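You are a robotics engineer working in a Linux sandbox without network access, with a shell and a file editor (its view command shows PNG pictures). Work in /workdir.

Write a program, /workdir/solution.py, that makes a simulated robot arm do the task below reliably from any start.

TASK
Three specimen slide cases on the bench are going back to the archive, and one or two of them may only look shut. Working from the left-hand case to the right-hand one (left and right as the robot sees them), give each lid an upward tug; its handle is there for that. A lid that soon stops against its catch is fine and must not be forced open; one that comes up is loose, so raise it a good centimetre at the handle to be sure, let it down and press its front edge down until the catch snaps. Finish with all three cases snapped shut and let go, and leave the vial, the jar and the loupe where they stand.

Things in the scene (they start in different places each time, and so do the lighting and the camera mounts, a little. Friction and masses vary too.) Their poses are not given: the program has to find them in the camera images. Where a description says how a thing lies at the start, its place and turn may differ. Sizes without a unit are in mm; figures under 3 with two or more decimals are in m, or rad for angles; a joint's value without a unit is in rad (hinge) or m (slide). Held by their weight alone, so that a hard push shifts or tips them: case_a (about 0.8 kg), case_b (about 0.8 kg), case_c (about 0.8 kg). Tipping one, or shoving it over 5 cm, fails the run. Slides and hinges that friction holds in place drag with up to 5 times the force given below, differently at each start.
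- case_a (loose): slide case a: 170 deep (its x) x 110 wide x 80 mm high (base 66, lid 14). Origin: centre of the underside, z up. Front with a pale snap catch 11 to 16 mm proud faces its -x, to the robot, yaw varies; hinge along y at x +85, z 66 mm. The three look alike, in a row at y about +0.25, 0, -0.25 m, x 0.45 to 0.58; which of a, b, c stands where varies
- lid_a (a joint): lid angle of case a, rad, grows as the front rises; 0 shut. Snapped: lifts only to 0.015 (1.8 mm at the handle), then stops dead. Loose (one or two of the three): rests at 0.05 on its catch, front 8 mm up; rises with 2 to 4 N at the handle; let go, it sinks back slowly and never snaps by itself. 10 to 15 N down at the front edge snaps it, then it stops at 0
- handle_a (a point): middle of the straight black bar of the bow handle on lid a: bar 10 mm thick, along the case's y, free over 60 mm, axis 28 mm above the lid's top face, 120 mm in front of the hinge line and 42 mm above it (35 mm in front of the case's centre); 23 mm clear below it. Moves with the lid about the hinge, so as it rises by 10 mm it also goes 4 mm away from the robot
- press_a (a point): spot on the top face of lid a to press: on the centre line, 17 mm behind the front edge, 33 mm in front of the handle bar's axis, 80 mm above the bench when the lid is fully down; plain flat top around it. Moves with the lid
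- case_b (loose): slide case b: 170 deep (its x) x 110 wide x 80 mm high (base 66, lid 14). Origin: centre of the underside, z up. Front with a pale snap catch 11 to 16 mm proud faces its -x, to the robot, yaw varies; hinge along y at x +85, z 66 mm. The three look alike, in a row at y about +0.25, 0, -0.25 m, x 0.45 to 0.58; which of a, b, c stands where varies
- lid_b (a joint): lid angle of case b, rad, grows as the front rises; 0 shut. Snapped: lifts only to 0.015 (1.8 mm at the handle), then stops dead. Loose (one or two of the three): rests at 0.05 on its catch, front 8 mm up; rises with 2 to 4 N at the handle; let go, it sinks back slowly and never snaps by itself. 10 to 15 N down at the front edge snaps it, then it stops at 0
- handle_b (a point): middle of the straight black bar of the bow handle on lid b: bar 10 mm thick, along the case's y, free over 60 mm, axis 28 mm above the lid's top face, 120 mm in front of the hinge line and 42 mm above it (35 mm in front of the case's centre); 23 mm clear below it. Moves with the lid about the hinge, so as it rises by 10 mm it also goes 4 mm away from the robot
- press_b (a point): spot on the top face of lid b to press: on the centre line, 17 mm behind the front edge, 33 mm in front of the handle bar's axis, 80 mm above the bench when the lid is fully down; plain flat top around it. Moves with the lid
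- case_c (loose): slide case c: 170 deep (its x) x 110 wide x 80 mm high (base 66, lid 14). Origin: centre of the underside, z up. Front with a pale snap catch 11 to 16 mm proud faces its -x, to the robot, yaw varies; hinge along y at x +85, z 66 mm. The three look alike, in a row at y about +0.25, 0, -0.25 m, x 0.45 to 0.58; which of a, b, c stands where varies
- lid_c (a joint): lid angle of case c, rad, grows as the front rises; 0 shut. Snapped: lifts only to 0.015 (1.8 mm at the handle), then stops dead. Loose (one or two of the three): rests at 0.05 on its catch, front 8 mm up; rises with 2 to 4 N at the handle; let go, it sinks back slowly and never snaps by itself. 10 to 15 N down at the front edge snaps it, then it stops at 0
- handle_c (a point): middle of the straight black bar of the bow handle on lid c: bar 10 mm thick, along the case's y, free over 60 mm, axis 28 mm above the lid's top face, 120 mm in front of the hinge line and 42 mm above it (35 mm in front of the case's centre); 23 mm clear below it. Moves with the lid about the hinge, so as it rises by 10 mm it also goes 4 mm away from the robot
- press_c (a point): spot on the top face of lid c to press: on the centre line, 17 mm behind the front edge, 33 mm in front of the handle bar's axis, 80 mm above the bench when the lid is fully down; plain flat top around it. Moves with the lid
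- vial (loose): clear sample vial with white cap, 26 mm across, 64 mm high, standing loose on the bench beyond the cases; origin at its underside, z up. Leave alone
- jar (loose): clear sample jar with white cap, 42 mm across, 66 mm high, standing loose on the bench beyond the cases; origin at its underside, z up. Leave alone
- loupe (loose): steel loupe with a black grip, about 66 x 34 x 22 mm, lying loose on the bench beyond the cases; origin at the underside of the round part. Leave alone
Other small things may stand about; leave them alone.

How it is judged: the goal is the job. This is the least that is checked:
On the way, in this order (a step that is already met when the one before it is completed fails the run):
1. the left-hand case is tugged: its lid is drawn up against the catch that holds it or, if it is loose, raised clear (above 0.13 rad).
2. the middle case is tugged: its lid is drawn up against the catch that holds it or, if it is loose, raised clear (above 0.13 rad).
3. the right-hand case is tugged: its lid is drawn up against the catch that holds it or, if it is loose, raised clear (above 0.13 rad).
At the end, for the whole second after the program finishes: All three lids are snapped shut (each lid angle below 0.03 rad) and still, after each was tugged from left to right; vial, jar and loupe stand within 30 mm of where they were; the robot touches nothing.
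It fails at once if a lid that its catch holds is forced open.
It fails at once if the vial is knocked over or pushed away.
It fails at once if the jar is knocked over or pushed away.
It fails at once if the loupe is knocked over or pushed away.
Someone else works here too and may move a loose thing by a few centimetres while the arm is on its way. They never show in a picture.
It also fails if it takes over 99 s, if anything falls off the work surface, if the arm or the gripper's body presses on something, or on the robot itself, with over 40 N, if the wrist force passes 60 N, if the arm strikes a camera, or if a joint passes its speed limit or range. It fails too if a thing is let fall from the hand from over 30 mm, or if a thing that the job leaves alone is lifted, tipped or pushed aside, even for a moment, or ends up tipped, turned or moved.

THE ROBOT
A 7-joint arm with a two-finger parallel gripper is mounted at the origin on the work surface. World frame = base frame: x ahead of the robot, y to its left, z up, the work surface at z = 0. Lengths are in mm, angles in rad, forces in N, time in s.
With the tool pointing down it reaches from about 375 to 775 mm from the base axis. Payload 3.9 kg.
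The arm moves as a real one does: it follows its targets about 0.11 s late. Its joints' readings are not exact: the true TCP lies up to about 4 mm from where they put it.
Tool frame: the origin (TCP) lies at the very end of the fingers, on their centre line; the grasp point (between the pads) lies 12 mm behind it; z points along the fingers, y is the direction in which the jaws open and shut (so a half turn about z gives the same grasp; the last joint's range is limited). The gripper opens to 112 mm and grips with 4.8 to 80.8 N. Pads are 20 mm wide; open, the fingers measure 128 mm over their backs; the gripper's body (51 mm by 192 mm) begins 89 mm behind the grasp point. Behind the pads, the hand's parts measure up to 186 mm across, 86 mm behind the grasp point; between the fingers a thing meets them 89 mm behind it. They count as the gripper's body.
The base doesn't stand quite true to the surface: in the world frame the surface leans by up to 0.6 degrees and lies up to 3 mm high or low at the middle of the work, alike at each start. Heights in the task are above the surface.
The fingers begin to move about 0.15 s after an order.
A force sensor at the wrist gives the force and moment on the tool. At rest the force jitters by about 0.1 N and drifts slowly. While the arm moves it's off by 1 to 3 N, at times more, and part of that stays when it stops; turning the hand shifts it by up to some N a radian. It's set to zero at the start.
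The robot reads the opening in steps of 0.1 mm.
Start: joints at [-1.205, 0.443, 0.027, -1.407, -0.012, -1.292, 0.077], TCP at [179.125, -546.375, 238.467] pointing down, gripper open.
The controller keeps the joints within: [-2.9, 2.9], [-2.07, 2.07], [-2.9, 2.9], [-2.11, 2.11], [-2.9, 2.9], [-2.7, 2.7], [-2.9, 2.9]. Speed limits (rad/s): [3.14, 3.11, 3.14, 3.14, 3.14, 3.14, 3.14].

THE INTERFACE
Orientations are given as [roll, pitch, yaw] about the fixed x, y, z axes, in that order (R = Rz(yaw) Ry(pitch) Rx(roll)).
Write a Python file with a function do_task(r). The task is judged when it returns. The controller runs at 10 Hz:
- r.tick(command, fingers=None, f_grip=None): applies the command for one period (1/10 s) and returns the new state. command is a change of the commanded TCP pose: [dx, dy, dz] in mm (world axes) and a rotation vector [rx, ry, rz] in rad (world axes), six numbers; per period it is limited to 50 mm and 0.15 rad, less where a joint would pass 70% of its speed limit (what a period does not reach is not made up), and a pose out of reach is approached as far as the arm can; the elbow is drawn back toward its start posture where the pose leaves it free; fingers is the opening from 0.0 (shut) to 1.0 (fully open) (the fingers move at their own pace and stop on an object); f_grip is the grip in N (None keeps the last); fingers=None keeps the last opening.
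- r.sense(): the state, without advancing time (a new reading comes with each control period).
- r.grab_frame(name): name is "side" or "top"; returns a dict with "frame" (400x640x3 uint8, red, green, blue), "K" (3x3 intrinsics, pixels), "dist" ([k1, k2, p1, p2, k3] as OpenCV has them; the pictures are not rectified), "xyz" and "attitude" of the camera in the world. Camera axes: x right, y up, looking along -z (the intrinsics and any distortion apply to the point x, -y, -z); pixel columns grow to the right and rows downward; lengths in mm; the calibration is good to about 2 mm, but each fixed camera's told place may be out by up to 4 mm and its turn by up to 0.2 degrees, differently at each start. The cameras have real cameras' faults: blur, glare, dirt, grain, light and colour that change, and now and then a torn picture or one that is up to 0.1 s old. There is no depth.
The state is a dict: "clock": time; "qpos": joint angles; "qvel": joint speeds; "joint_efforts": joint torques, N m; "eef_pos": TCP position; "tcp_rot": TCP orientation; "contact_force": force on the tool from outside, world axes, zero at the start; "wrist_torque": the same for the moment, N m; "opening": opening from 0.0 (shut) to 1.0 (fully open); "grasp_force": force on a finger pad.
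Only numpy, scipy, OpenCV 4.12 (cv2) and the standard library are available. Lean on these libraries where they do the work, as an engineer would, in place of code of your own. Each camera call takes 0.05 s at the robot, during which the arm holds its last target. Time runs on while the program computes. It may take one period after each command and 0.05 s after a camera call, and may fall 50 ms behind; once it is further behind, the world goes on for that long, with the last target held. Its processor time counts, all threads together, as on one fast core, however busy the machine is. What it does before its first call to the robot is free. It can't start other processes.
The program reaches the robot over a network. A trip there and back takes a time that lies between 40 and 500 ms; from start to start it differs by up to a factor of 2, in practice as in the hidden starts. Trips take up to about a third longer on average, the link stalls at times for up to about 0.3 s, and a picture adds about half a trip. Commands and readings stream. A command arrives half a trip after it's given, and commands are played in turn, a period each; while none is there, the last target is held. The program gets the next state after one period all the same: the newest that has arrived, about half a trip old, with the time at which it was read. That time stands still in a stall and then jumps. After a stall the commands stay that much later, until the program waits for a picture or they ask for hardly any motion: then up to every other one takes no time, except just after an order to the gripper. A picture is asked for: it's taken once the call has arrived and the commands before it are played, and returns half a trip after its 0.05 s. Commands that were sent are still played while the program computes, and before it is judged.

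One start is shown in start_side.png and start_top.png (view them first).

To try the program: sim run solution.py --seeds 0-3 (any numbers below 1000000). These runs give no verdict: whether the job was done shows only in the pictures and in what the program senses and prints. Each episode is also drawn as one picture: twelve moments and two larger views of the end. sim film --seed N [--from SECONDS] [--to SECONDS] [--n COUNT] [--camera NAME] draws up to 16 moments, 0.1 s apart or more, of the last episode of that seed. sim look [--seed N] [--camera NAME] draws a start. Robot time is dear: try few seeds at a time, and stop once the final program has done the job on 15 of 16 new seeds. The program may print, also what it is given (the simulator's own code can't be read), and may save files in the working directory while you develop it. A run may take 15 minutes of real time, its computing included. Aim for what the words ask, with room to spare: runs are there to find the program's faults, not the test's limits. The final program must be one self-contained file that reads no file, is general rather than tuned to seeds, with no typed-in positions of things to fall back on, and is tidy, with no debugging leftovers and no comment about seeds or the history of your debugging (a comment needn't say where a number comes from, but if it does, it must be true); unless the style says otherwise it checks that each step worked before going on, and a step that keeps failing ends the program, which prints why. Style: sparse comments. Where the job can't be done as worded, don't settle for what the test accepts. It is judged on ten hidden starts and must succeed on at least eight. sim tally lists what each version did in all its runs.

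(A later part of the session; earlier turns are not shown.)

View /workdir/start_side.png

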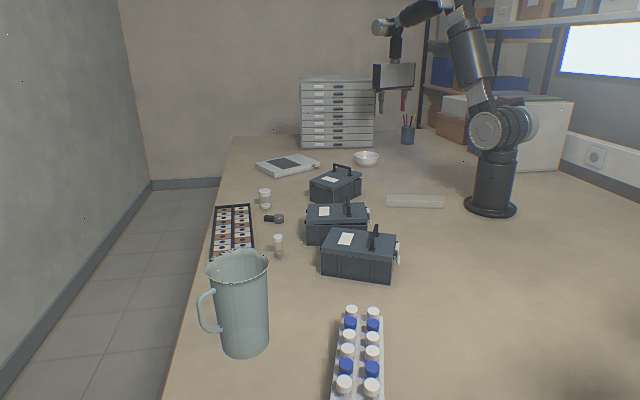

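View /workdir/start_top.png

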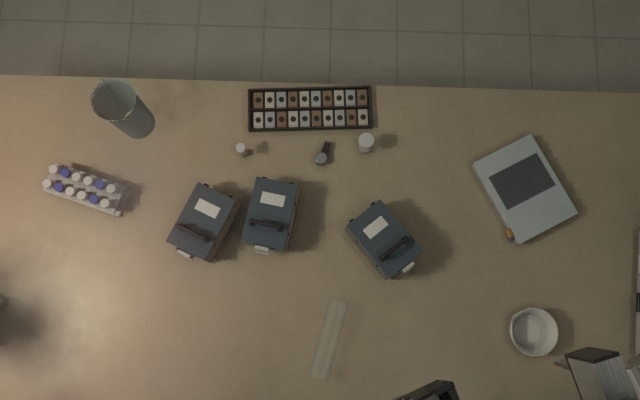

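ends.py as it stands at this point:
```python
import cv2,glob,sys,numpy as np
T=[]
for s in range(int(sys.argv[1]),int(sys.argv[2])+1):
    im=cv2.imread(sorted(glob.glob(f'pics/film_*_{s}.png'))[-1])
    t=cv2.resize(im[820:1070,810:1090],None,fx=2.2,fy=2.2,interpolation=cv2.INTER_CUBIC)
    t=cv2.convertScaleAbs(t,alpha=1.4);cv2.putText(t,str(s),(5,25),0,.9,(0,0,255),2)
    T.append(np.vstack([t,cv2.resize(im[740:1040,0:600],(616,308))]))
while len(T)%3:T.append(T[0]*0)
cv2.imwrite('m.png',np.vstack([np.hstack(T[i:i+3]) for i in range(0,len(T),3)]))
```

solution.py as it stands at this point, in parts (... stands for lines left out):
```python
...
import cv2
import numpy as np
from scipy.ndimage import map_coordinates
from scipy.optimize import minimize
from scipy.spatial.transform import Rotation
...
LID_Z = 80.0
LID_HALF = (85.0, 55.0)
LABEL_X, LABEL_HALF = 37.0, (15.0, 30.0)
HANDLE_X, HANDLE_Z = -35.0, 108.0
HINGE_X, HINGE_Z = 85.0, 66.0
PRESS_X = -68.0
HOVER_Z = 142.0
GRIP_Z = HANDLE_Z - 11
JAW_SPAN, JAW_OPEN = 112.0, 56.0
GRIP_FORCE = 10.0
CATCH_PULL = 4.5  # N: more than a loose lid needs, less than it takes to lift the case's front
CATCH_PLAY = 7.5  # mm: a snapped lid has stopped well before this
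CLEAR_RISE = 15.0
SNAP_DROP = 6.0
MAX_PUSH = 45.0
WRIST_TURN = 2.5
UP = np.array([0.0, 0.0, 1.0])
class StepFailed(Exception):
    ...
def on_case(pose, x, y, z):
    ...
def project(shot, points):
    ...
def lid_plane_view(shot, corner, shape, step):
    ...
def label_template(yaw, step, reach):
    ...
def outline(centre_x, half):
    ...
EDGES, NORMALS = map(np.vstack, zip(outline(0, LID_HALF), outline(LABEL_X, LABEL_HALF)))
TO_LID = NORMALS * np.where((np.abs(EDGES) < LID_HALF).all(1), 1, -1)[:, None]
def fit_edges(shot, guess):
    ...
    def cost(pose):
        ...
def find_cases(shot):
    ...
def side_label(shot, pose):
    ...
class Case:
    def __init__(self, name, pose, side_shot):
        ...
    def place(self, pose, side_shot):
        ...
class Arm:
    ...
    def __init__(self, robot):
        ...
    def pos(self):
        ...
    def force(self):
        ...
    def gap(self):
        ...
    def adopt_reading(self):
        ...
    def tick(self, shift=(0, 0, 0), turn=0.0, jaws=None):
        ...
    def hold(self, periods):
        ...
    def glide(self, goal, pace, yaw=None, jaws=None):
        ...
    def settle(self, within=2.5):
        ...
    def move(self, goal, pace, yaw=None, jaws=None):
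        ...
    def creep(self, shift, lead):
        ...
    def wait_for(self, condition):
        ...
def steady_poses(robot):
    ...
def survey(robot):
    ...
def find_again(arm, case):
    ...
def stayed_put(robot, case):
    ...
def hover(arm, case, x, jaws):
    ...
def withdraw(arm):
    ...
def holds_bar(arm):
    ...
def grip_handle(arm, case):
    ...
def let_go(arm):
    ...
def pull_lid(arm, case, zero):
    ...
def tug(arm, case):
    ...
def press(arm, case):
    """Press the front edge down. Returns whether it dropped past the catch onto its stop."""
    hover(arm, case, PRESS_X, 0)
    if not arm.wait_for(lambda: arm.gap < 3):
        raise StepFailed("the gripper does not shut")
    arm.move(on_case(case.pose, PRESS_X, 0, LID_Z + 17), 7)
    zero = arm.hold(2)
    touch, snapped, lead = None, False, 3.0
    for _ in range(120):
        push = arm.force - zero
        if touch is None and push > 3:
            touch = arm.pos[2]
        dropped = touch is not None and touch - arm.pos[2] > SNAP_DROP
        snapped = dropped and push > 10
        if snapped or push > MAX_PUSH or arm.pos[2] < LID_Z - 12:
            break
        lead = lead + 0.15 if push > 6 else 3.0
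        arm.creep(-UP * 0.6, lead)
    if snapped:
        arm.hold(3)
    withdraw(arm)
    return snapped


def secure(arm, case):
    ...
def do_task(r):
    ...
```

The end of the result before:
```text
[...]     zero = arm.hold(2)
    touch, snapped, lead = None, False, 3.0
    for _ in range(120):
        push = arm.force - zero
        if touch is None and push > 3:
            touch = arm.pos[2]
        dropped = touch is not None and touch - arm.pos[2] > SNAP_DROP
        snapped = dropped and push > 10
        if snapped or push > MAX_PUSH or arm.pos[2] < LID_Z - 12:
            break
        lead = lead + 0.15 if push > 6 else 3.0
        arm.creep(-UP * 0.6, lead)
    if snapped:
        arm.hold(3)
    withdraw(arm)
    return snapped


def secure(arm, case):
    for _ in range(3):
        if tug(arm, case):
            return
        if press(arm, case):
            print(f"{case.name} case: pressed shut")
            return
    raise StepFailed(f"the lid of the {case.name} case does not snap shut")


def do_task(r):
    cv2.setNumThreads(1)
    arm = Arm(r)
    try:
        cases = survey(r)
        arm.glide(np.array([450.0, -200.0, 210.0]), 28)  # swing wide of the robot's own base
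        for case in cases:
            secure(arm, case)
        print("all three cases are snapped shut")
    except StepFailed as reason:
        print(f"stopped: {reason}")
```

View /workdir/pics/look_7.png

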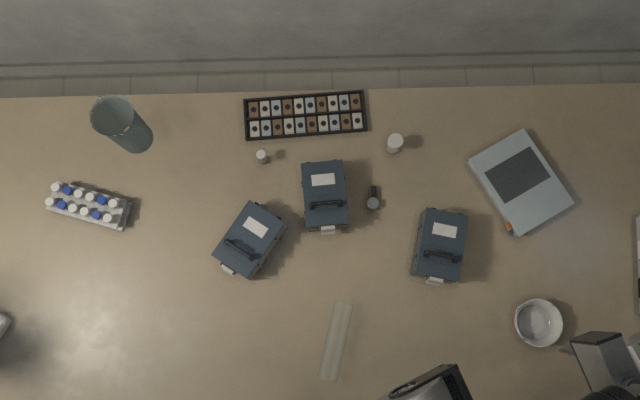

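```bash
cd /workdir; sed -i 's/touch is None and push > 3:/touch is None and push > 7:/; s/lead + 0.15 if push > 6/lead + 0.15 if push > 4/' solution.py; (sim run solution.py --seeds 200-207; sim run solution.py --seeds 208-215) | grep -v -e drawn -e printed | sed 's/peaks (.*limit)//'; python3 ends.py 212 215; mv m.png m3.png; python3 ends.py 206 211; mv m.png m2.png; python3 ends.py 200 205; sim tally
```

View /workdir/m.png

View /workdir/m2.png

View /workdir/m3.png

```text
seed 200: ran (67.86 s, 0.06 s of it while the program computed)
  : {'wrist_N': 28.71, 'joint_speed': 0.31}
    left case: lid is loose
    left case: pressed shut
    middle case: lid is loose
    middle case: pressed shut
    right case: lid is snapped
    all three cases are snapped shut
seed 201: ran (54.44 s, 0.06 s of it while the program computed)
  : {'wrist_N': 27.35, 'joint_speed': 0.35}
    left case: lid is snapped
    middle case: lid is loose
    middle case: pressed shut
    right case: lid is snapped
    all three cases are snapped shut
seed 202: ran (50.35 s, 0.05 s of it while the program computed)
  : {'wrist_N': 27.99, 'joint_speed': 0.38}
    left case: lid is loose
    left case: pressed shut
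    middle case: lid is snapped
    right case: lid is snapped
    all three cases are snapped shut
seed 203: ran (70.41 s, 0.05 s of it while the program computed)
  : {'wrist_N': 29.39, 'joint_speed': 0.26}; upsets: ['case_a was moved 23 mm at 16.7 s']
    left case: lid is snapped
    middle case: may have moved, looking again
    middle case: lid is loose
    middle case: pressed shut
    right case: lid is loose
    right case: pressed shut
    all three cases are snapped shut
seed 204: ran (50.63 s)
  : {'wrist_N': 29.79, 'joint_speed': 0.27}
    left case: lid is snapped
    middle case: lid is loose
    middle case: pressed shut
    right case: lid is snapped
    all three cases are snapped shut
seed 205: ran (69.31 s)
  : {'wrist_N': 28.76, 'joint_speed': 0.34}; upsets: ['case_a was moved 21 mm at 3.5 s']
    left case: lid is loose
    left case: pressed shut
    middle case: lid is snapped
    right case: may have moved, looking again
    right case: lid is loose
    right case: pressed shut
    all three cases are snapped shut
seed 206: ran (71.43 s)
  : {'wrist_N': 32.8, 'joint_speed': 0.27}; upsets: ['case_a was moved 22 mm at 29.3 s']
    left case: lid is loose
    left case: pressed shut
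    middle case: may have moved, looking again
    middle case: lid is loose
    middle case: pressed shut
    right case: lid is snapped
    all three cases are snapped shut
seed 207: ran (59.71 s, 0.05 s of it while the program computed)
  : {'wrist_N': 28.7, 'joint_speed': 0.32}; upsets: ['case_a was moved 16 mm at 2.7 s']
    left case: lid is snapped
    middle case: lid is snapped
    right case: may have moved, looking again
    right case: lid is loose
    right case: pressed shut
    all three cases are snapped shut
8 run
seed 208: ran (67.25 s, 0.06 s of it while the program computed)
  : {'wrist_N': 27.46, 'joint_speed': 0.26}
    left case: lid is snapped
    middle case: lid is loose
    middle case: pressed shut
    right case: lid is loose
    right case: pressed shut
    all three cases are snapped shut
seed 209: ran (58.24 s, 0.07 s of it while the program computed)
  : {'wrist_N': 29.34, 'joint_speed': 0.26}
    left case: lid is snapped
    middle case: lid is loose
    middle case: pressed shut
    right case: lid is loose
    right case: pressed shut
    all three cases are snapped shut
seed 210: ran (71.54 s, 0.06 s of it while the program computed)
  : {'wrist_N': 28.67, 'joint_speed': 0.26}; upsets: ['case_a was moved 23 mm at 4.8 s']
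    left case: lid is loose
    left case: pressed shut
    middle case: may have moved, looking again
    middle case: lid is loose
    middle case: pressed shut
    right case: lid is snapped
    all three cases are snapped shut
seed 211: ran (57.92 s, 0.06 s of it while the program computed)
  : {'wrist_N': 29.87, 'joint_speed': 0.29}; upsets: ['case_a was moved 22 mm at 4.7 s']
    left case: may have moved, looking again
    left case: lid is loose
    left case: pressed shut
    middle case: lid is snapped
    right case: lid is snapped
    all three cases are snapped shut
seed 212: ran (48.14 s, 0.05 s of it while the program computed)
  : {'wrist_N': 27.34, 'joint_speed': 0.26}
    left case: lid is snapped
    middle case: lid is loose
    middle case: pressed shut
    right case: lid is snapped
    all three cases are snapped shut
seed 213: ran (47.26 s)
  : {'wrist_N': 27.07, 'joint_speed': 0.32}
    left case: lid is snapped
    middle case: lid is snapped
    right case: lid is loose
    right case: pressed shut
    all three cases are snapped shut
seed 214: ran (53.63 s)
  : {'wrist_N': 27.99, 'joint_speed': 0.35}; upsets: ['case_a was moved 24 mm at 2.2 s']
    left case: lid is snapped
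    middle case: lid is snapped
    right case: may have moved, looking again
    right case: lid is loose
    right case: pressed shut
    all three cases are snapped shut
seed 215: ran (68.24 s, 0.05 s of it while the program computed)
  : {'wrist_N': 28.98, 'joint_speed': 0.27}; upsets: ['case_a was moved 25 mm at 4.3 s']
    left case: may have moved, looking again
    left case: lid is loose
    left case: pressed shut
    middle case: lid is snapped
    right case: lid is loose
    right case: pressed shut
    all three cases are snapped shut
8 run
version 1, probe.py: 7 runs, on seeds 0-6; peak wrist force 0 N, highest fall 0 mm, largest shift of a thing to be left alone 0 mm
version 2, exp.py: 1 runs, on seeds 0; peak wrist force 34 N, highest fall 0 mm, largest shift of a thing to be left alone 0 mm
version 3, dev.py: 2 runs, on seeds 1-2; peak wrist force 29 N, highest fall 0 mm, largest shift of a thing to be left alone 0 mm
version 4, dev2.py: 1 runs, on seeds 3; peak wrist force 29 N, highest fall 0 mm, largest shift of a thing to be left alone 0 mm
version 5, dev.py: 4 runs, on seeds 4-7; peak wrist force 29 N, highest fall 0 mm, largest shift of a thing to be left alone 0 mm
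version 6, solution.py: 16 runs, on seeds 100-115; peak wrist force 30 N, highest fall 0 mm, largest shift of a thing to be left alone 0 mm
version 7, solution.py as it stands: 16 runs, on seeds 200-215; peak wrist force 33 N, highest fall 0 mm, largest shift of a thing to be left alone 0 mm
```

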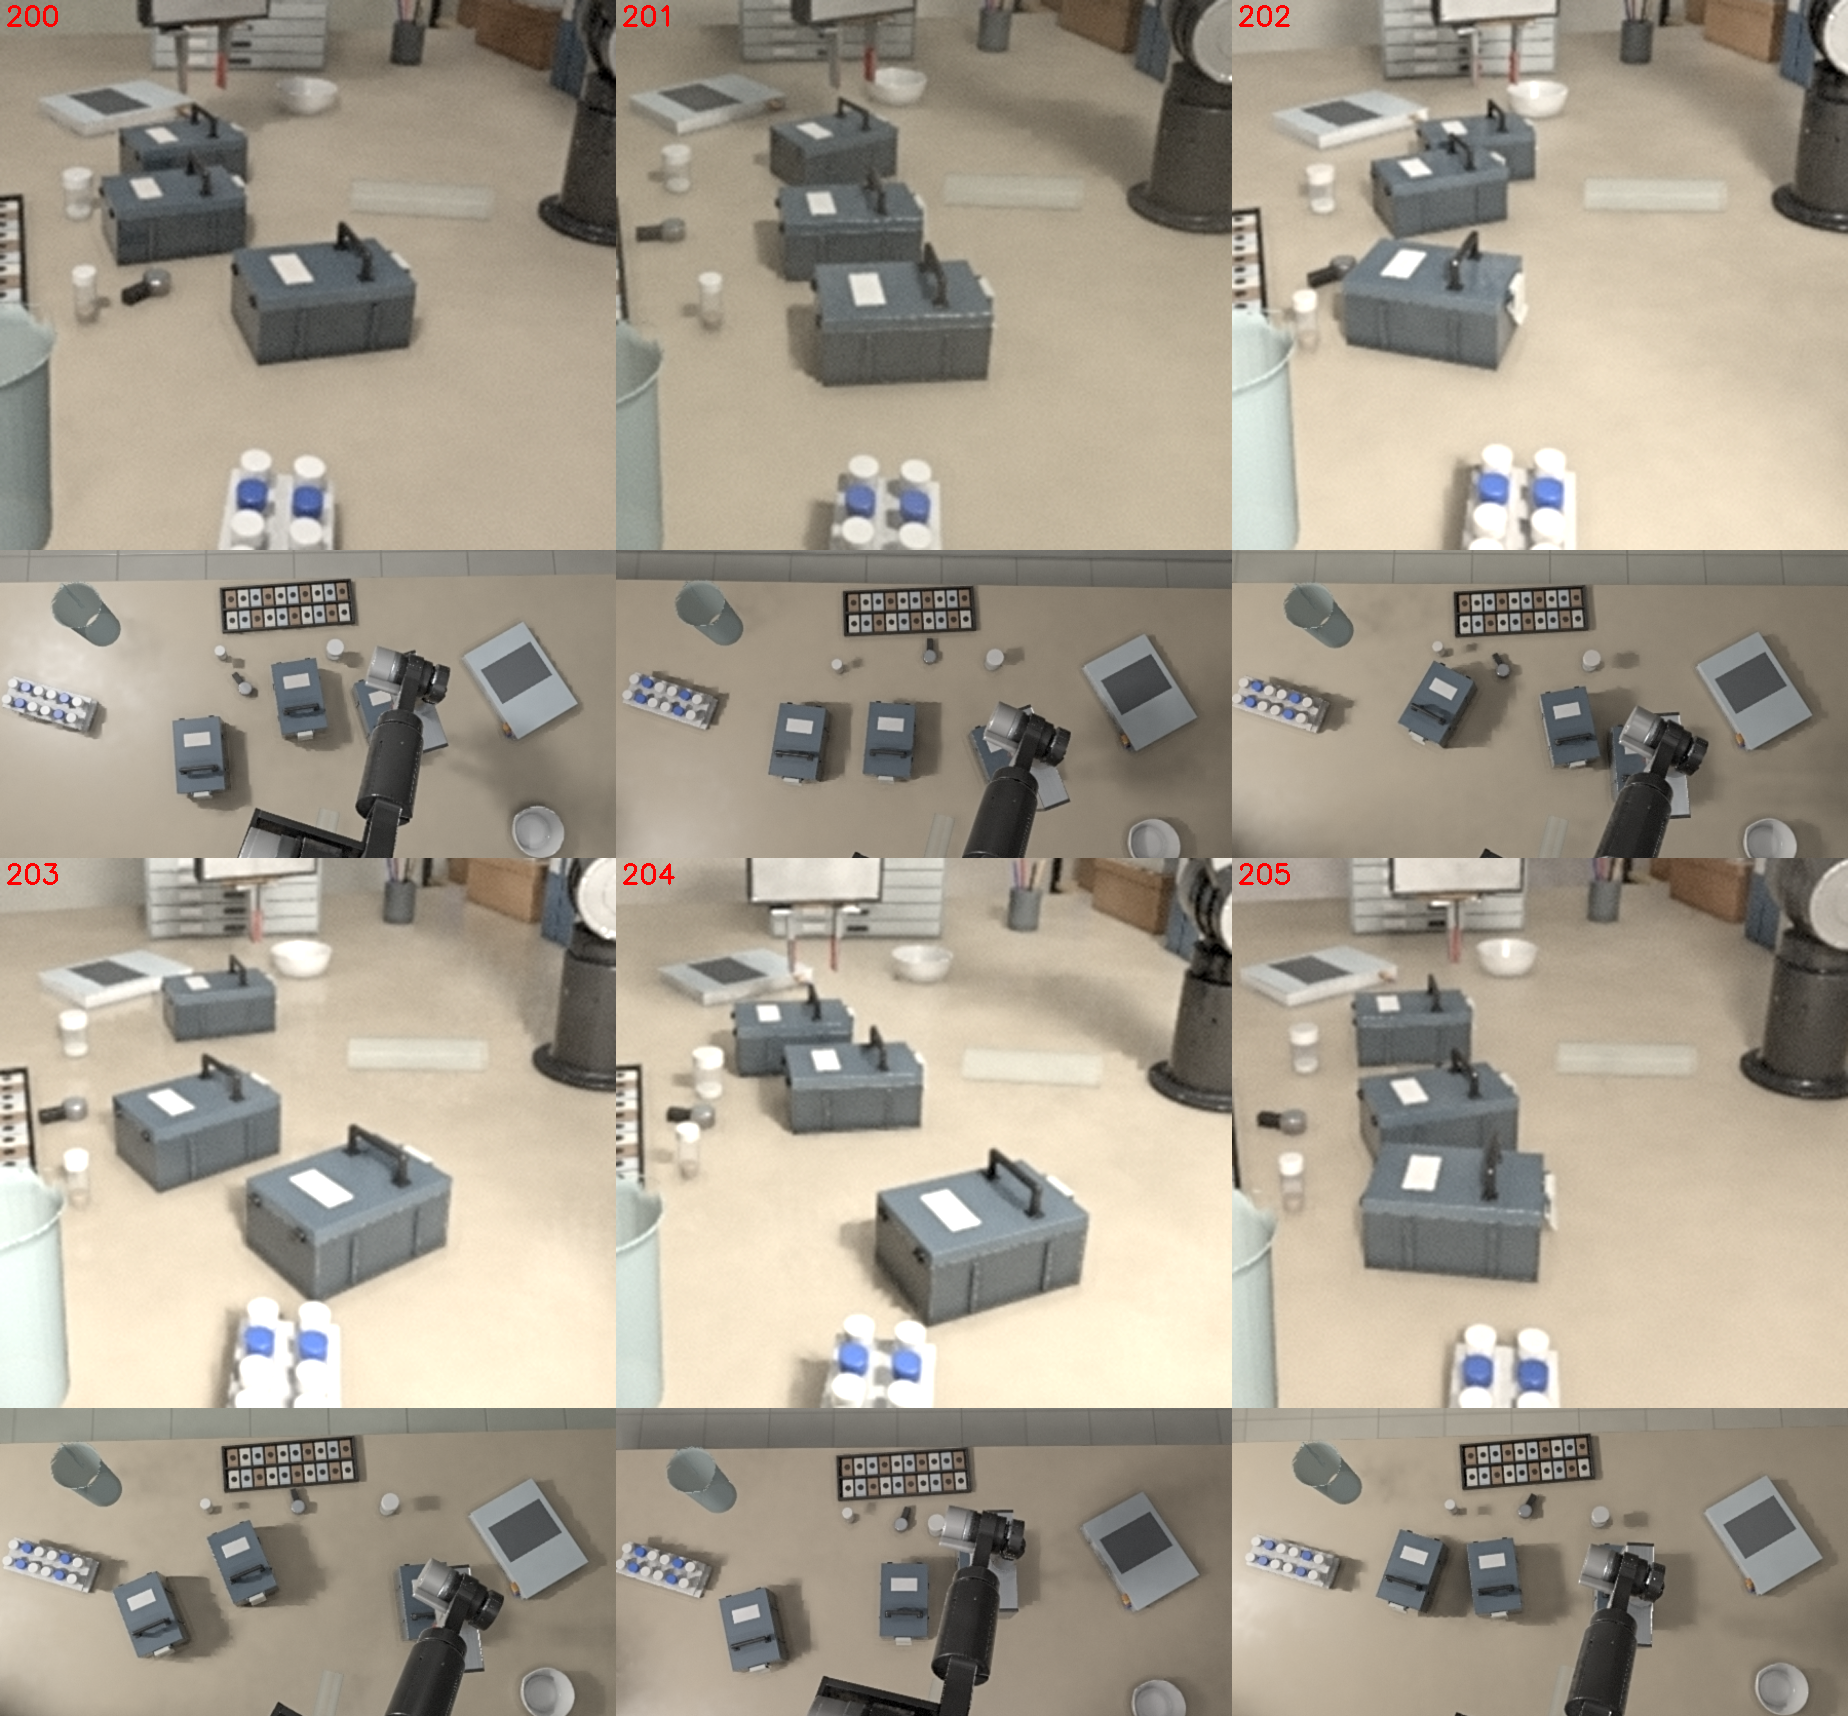

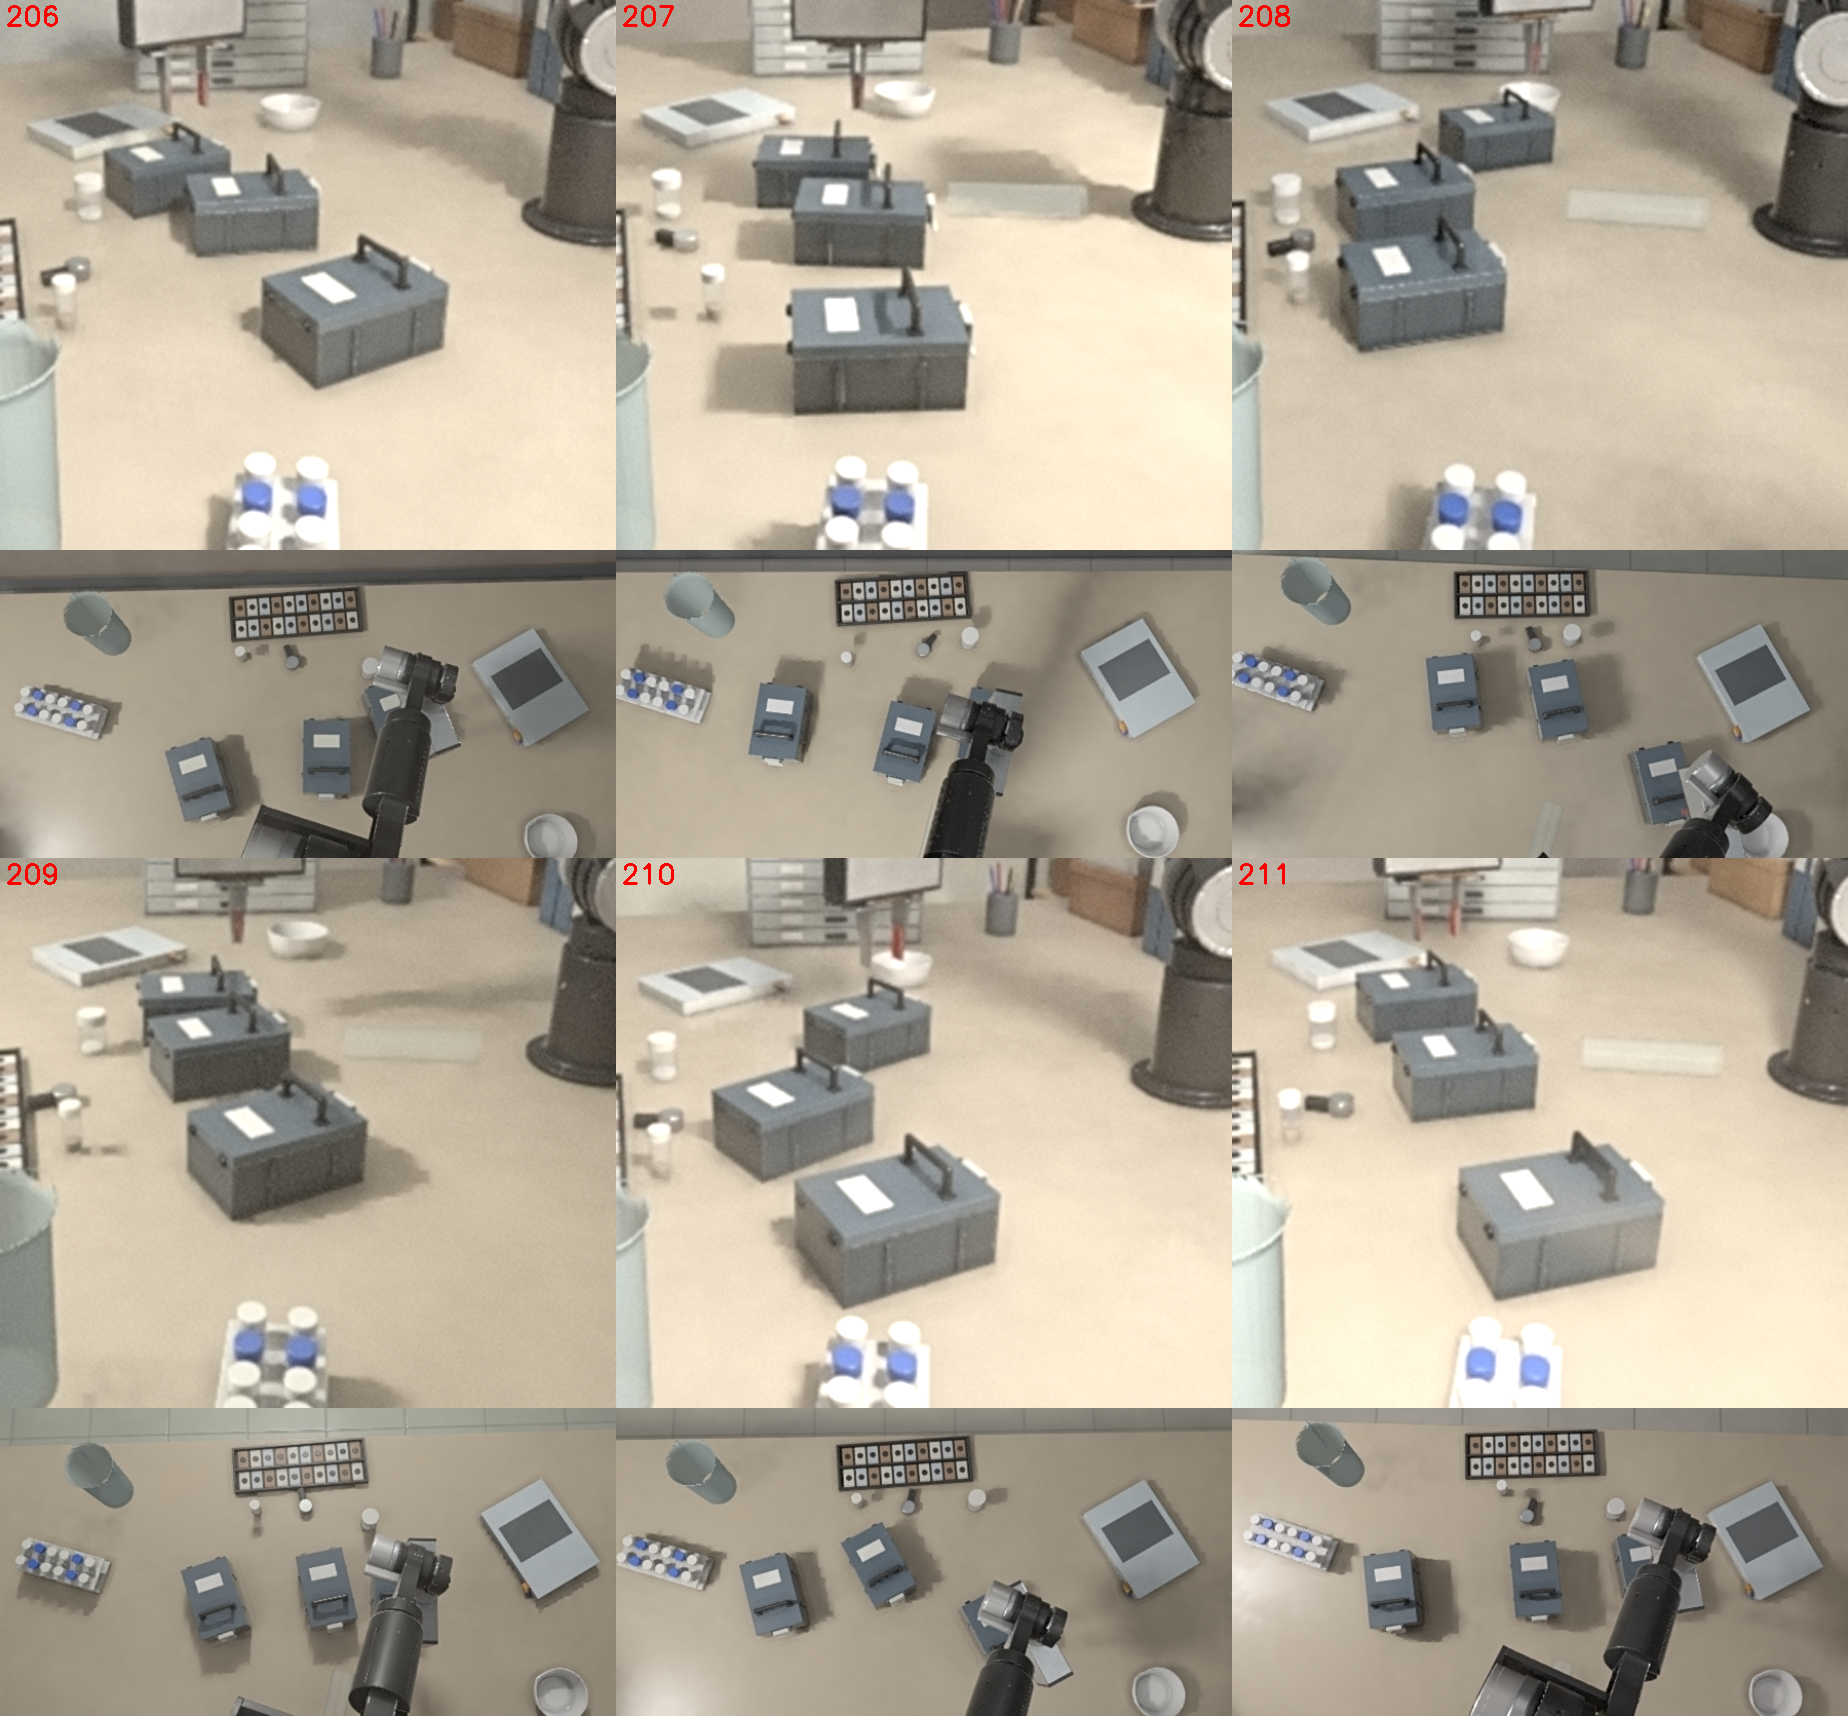

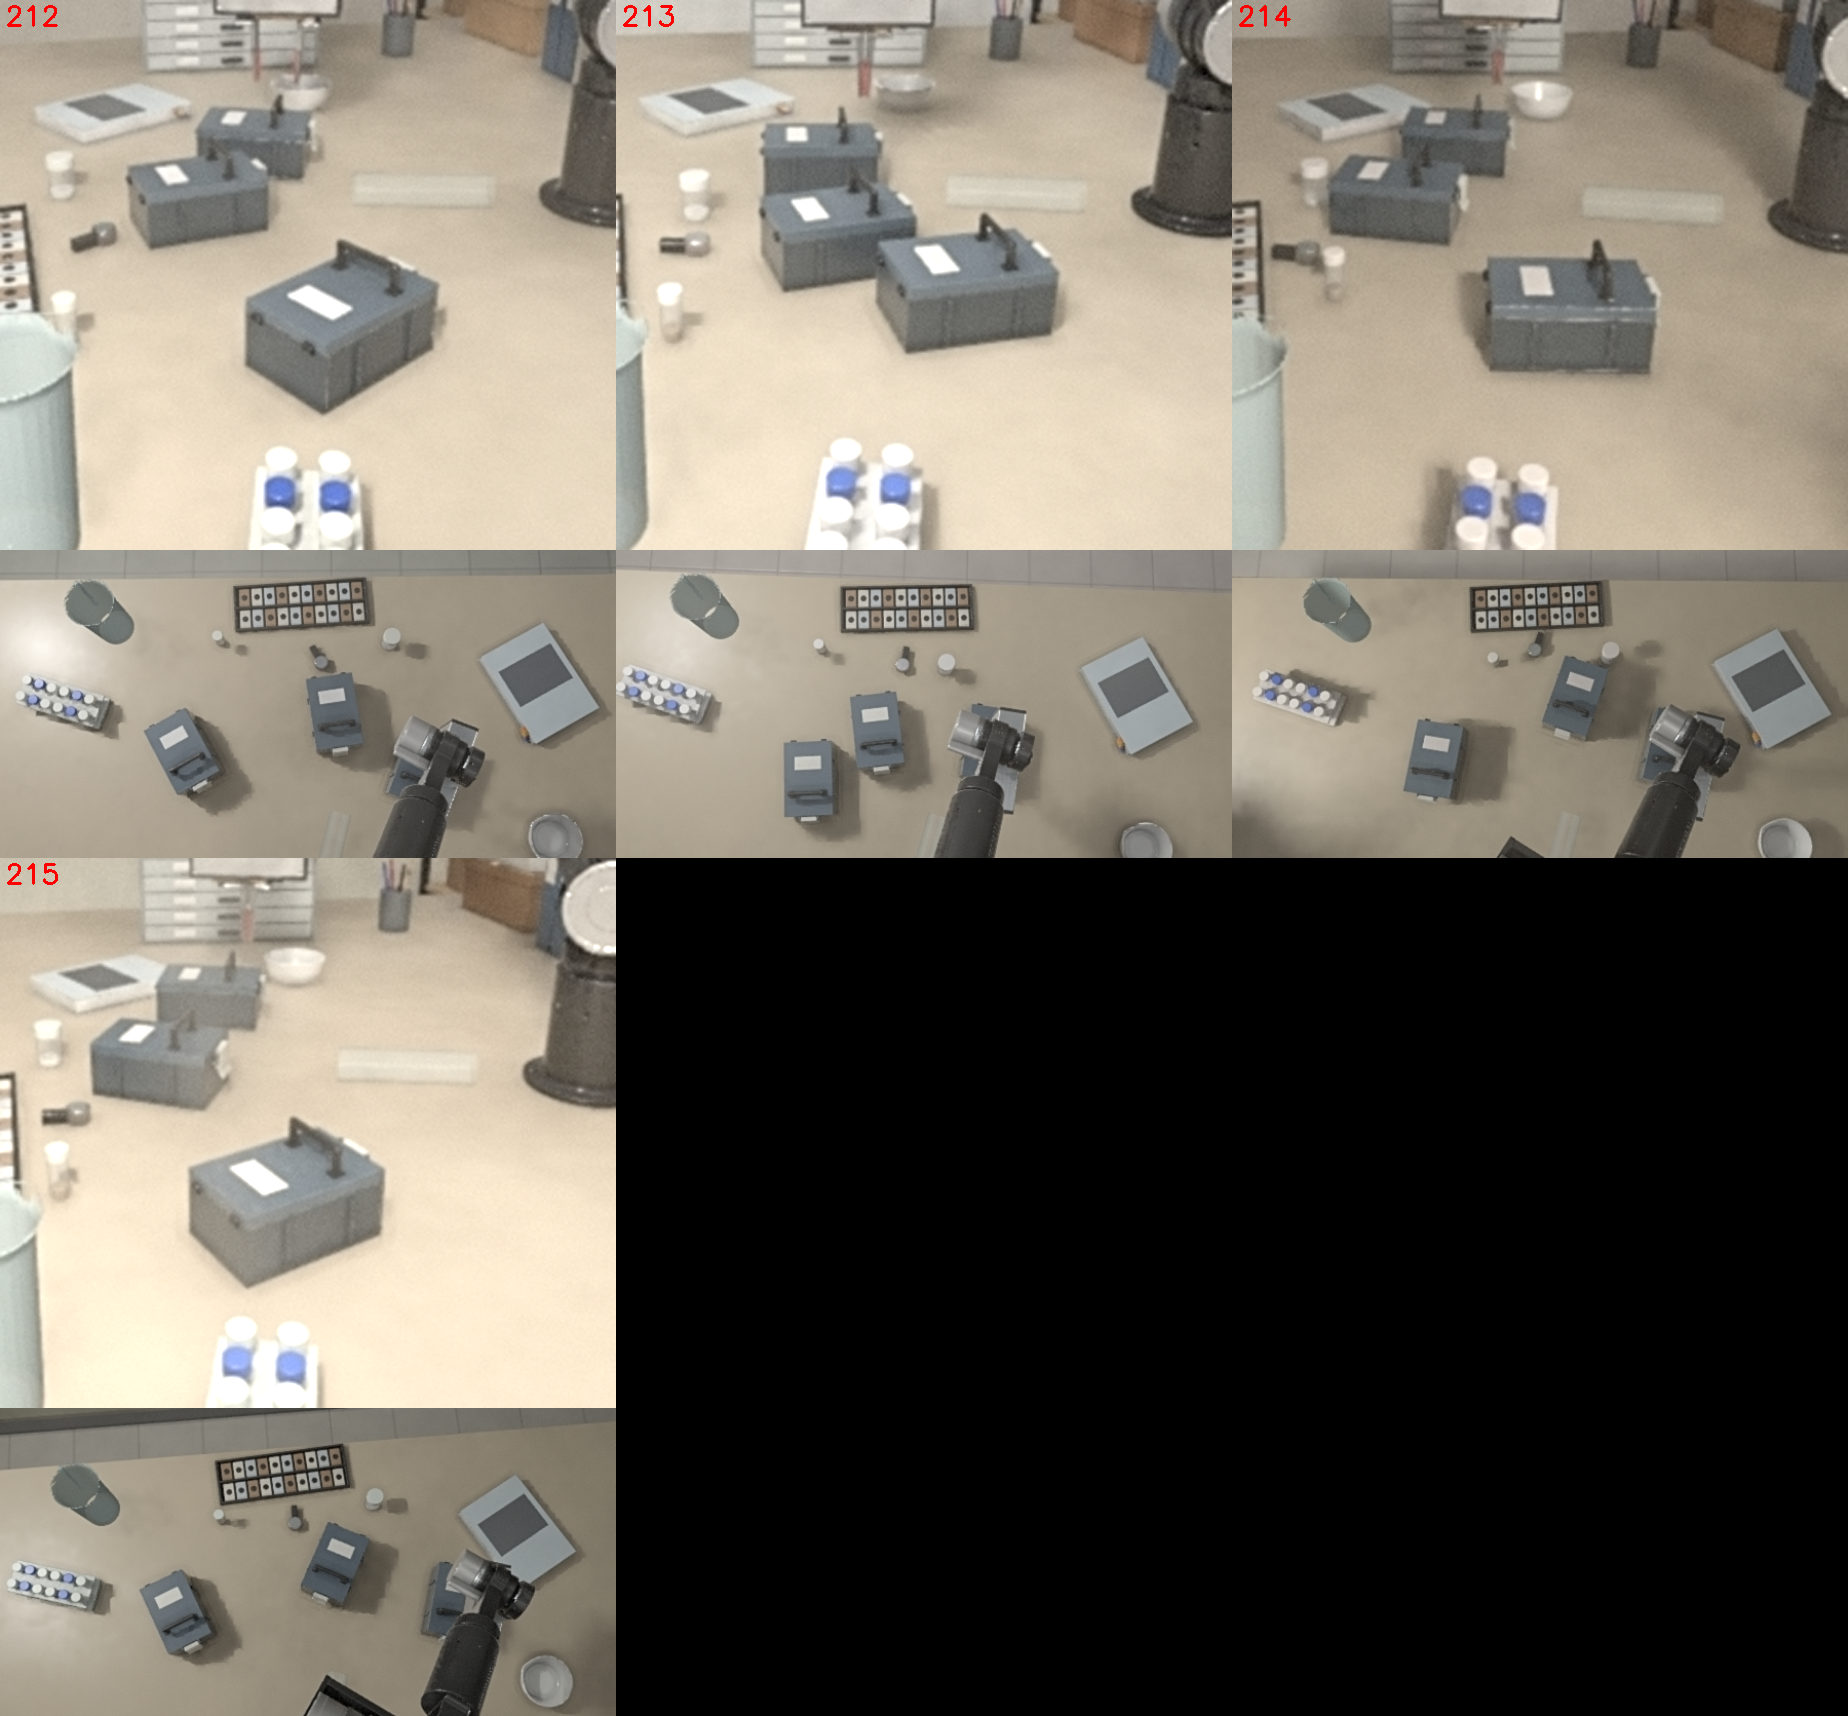

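```bash
cd /workdir; a=$(sim film --seed 209 --from 0 --to 0.1 --n 1 --camera side | grep -o '/workdir.*png'); b=$(sim film --seed 209 --from 58.1 --to 58.2 --n 1 --camera side| grep -o '/workdir.*png'); python3 - $a $b <<'E'
import cv2,sys,glob,numpy as np
T=[]
for p in sys.argv[1:]:
    im=cv2.imread(p);h,w=im.shape[:2];print(p,im.shape)
    T.append(cv2.resize(im[int(.38*h):int(.62*h),int(.42*w):int(.64*w)],(800,650),interpolation=cv2.INTER_CUBIC))
cv2.imwrite('m.png',cv2.convertScaleAbs(np.hstack(T),alpha=1.6))
E
```

View /workdir/m.png

```text
/workdir/pics/part_0_209.png (450, 1200, 3)
/workdir/pics/part_1_209.png (450, 1200, 3)
```

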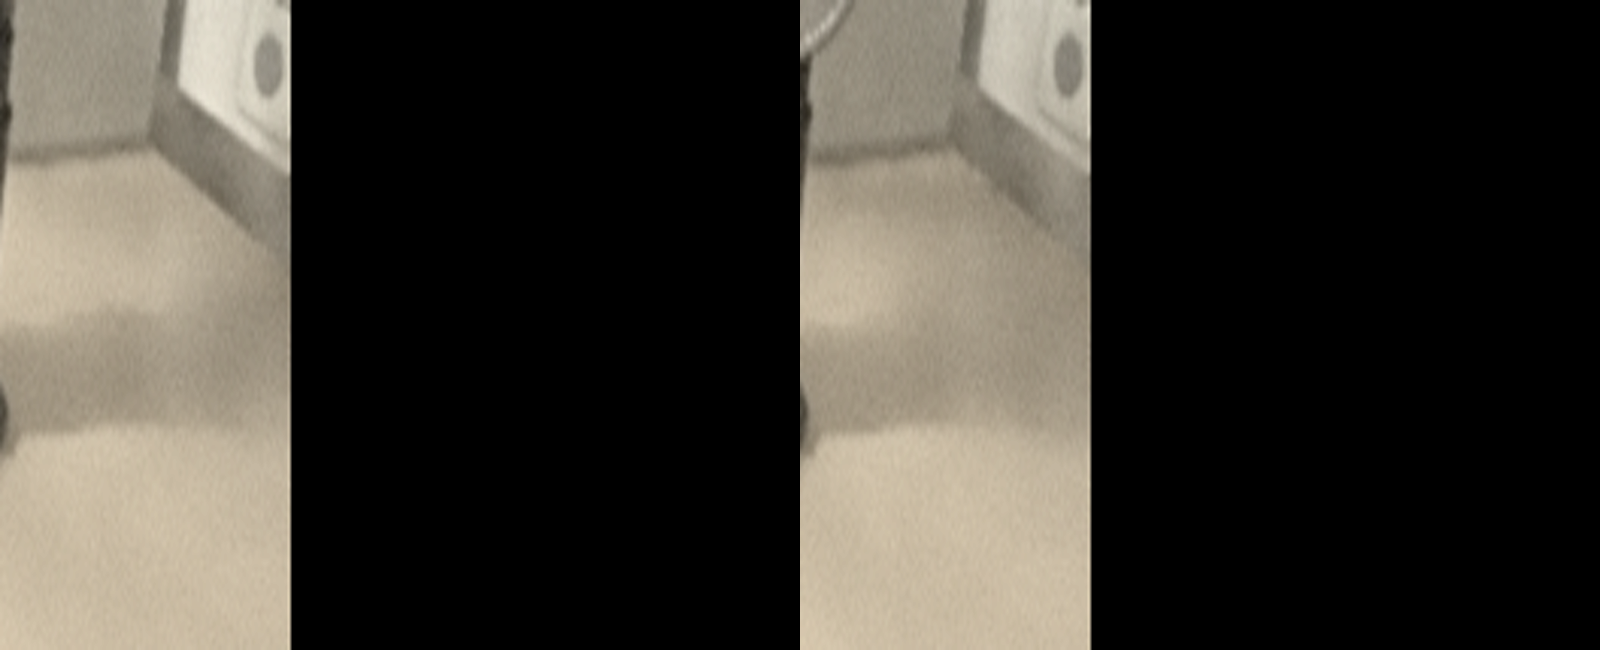

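```bash
cd /workdir; python3 -c "
import cv2,numpy as np
cv2.imwrite('m.png',cv2.convertScaleAbs(np.hstack([cv2.resize(cv2.imread(f'pics/part_{i}_209.png')[180:265,260:355],None,fx=8,fy=8,interpolation=cv2.INTER_CUBIC) for i in (0,1)]),alpha=1.8))"
```

View /workdir/m.png

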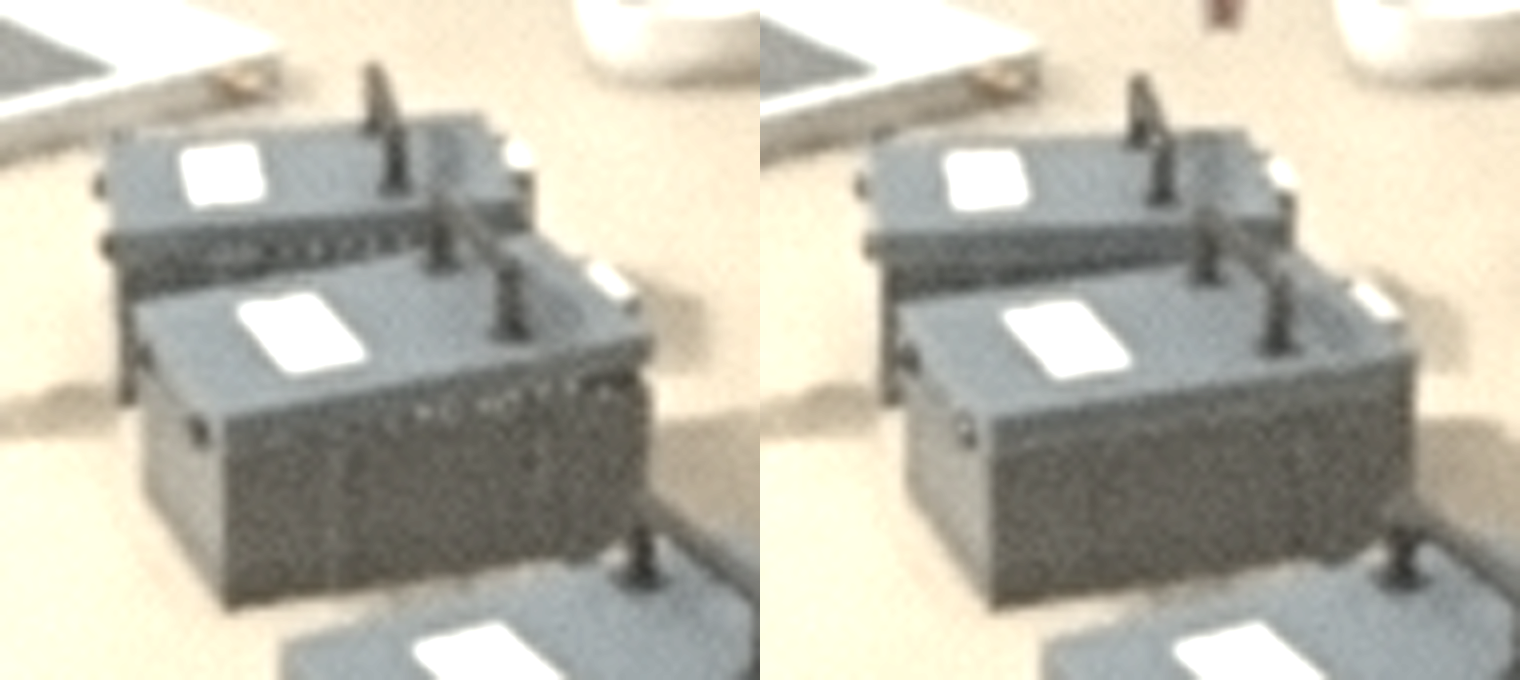

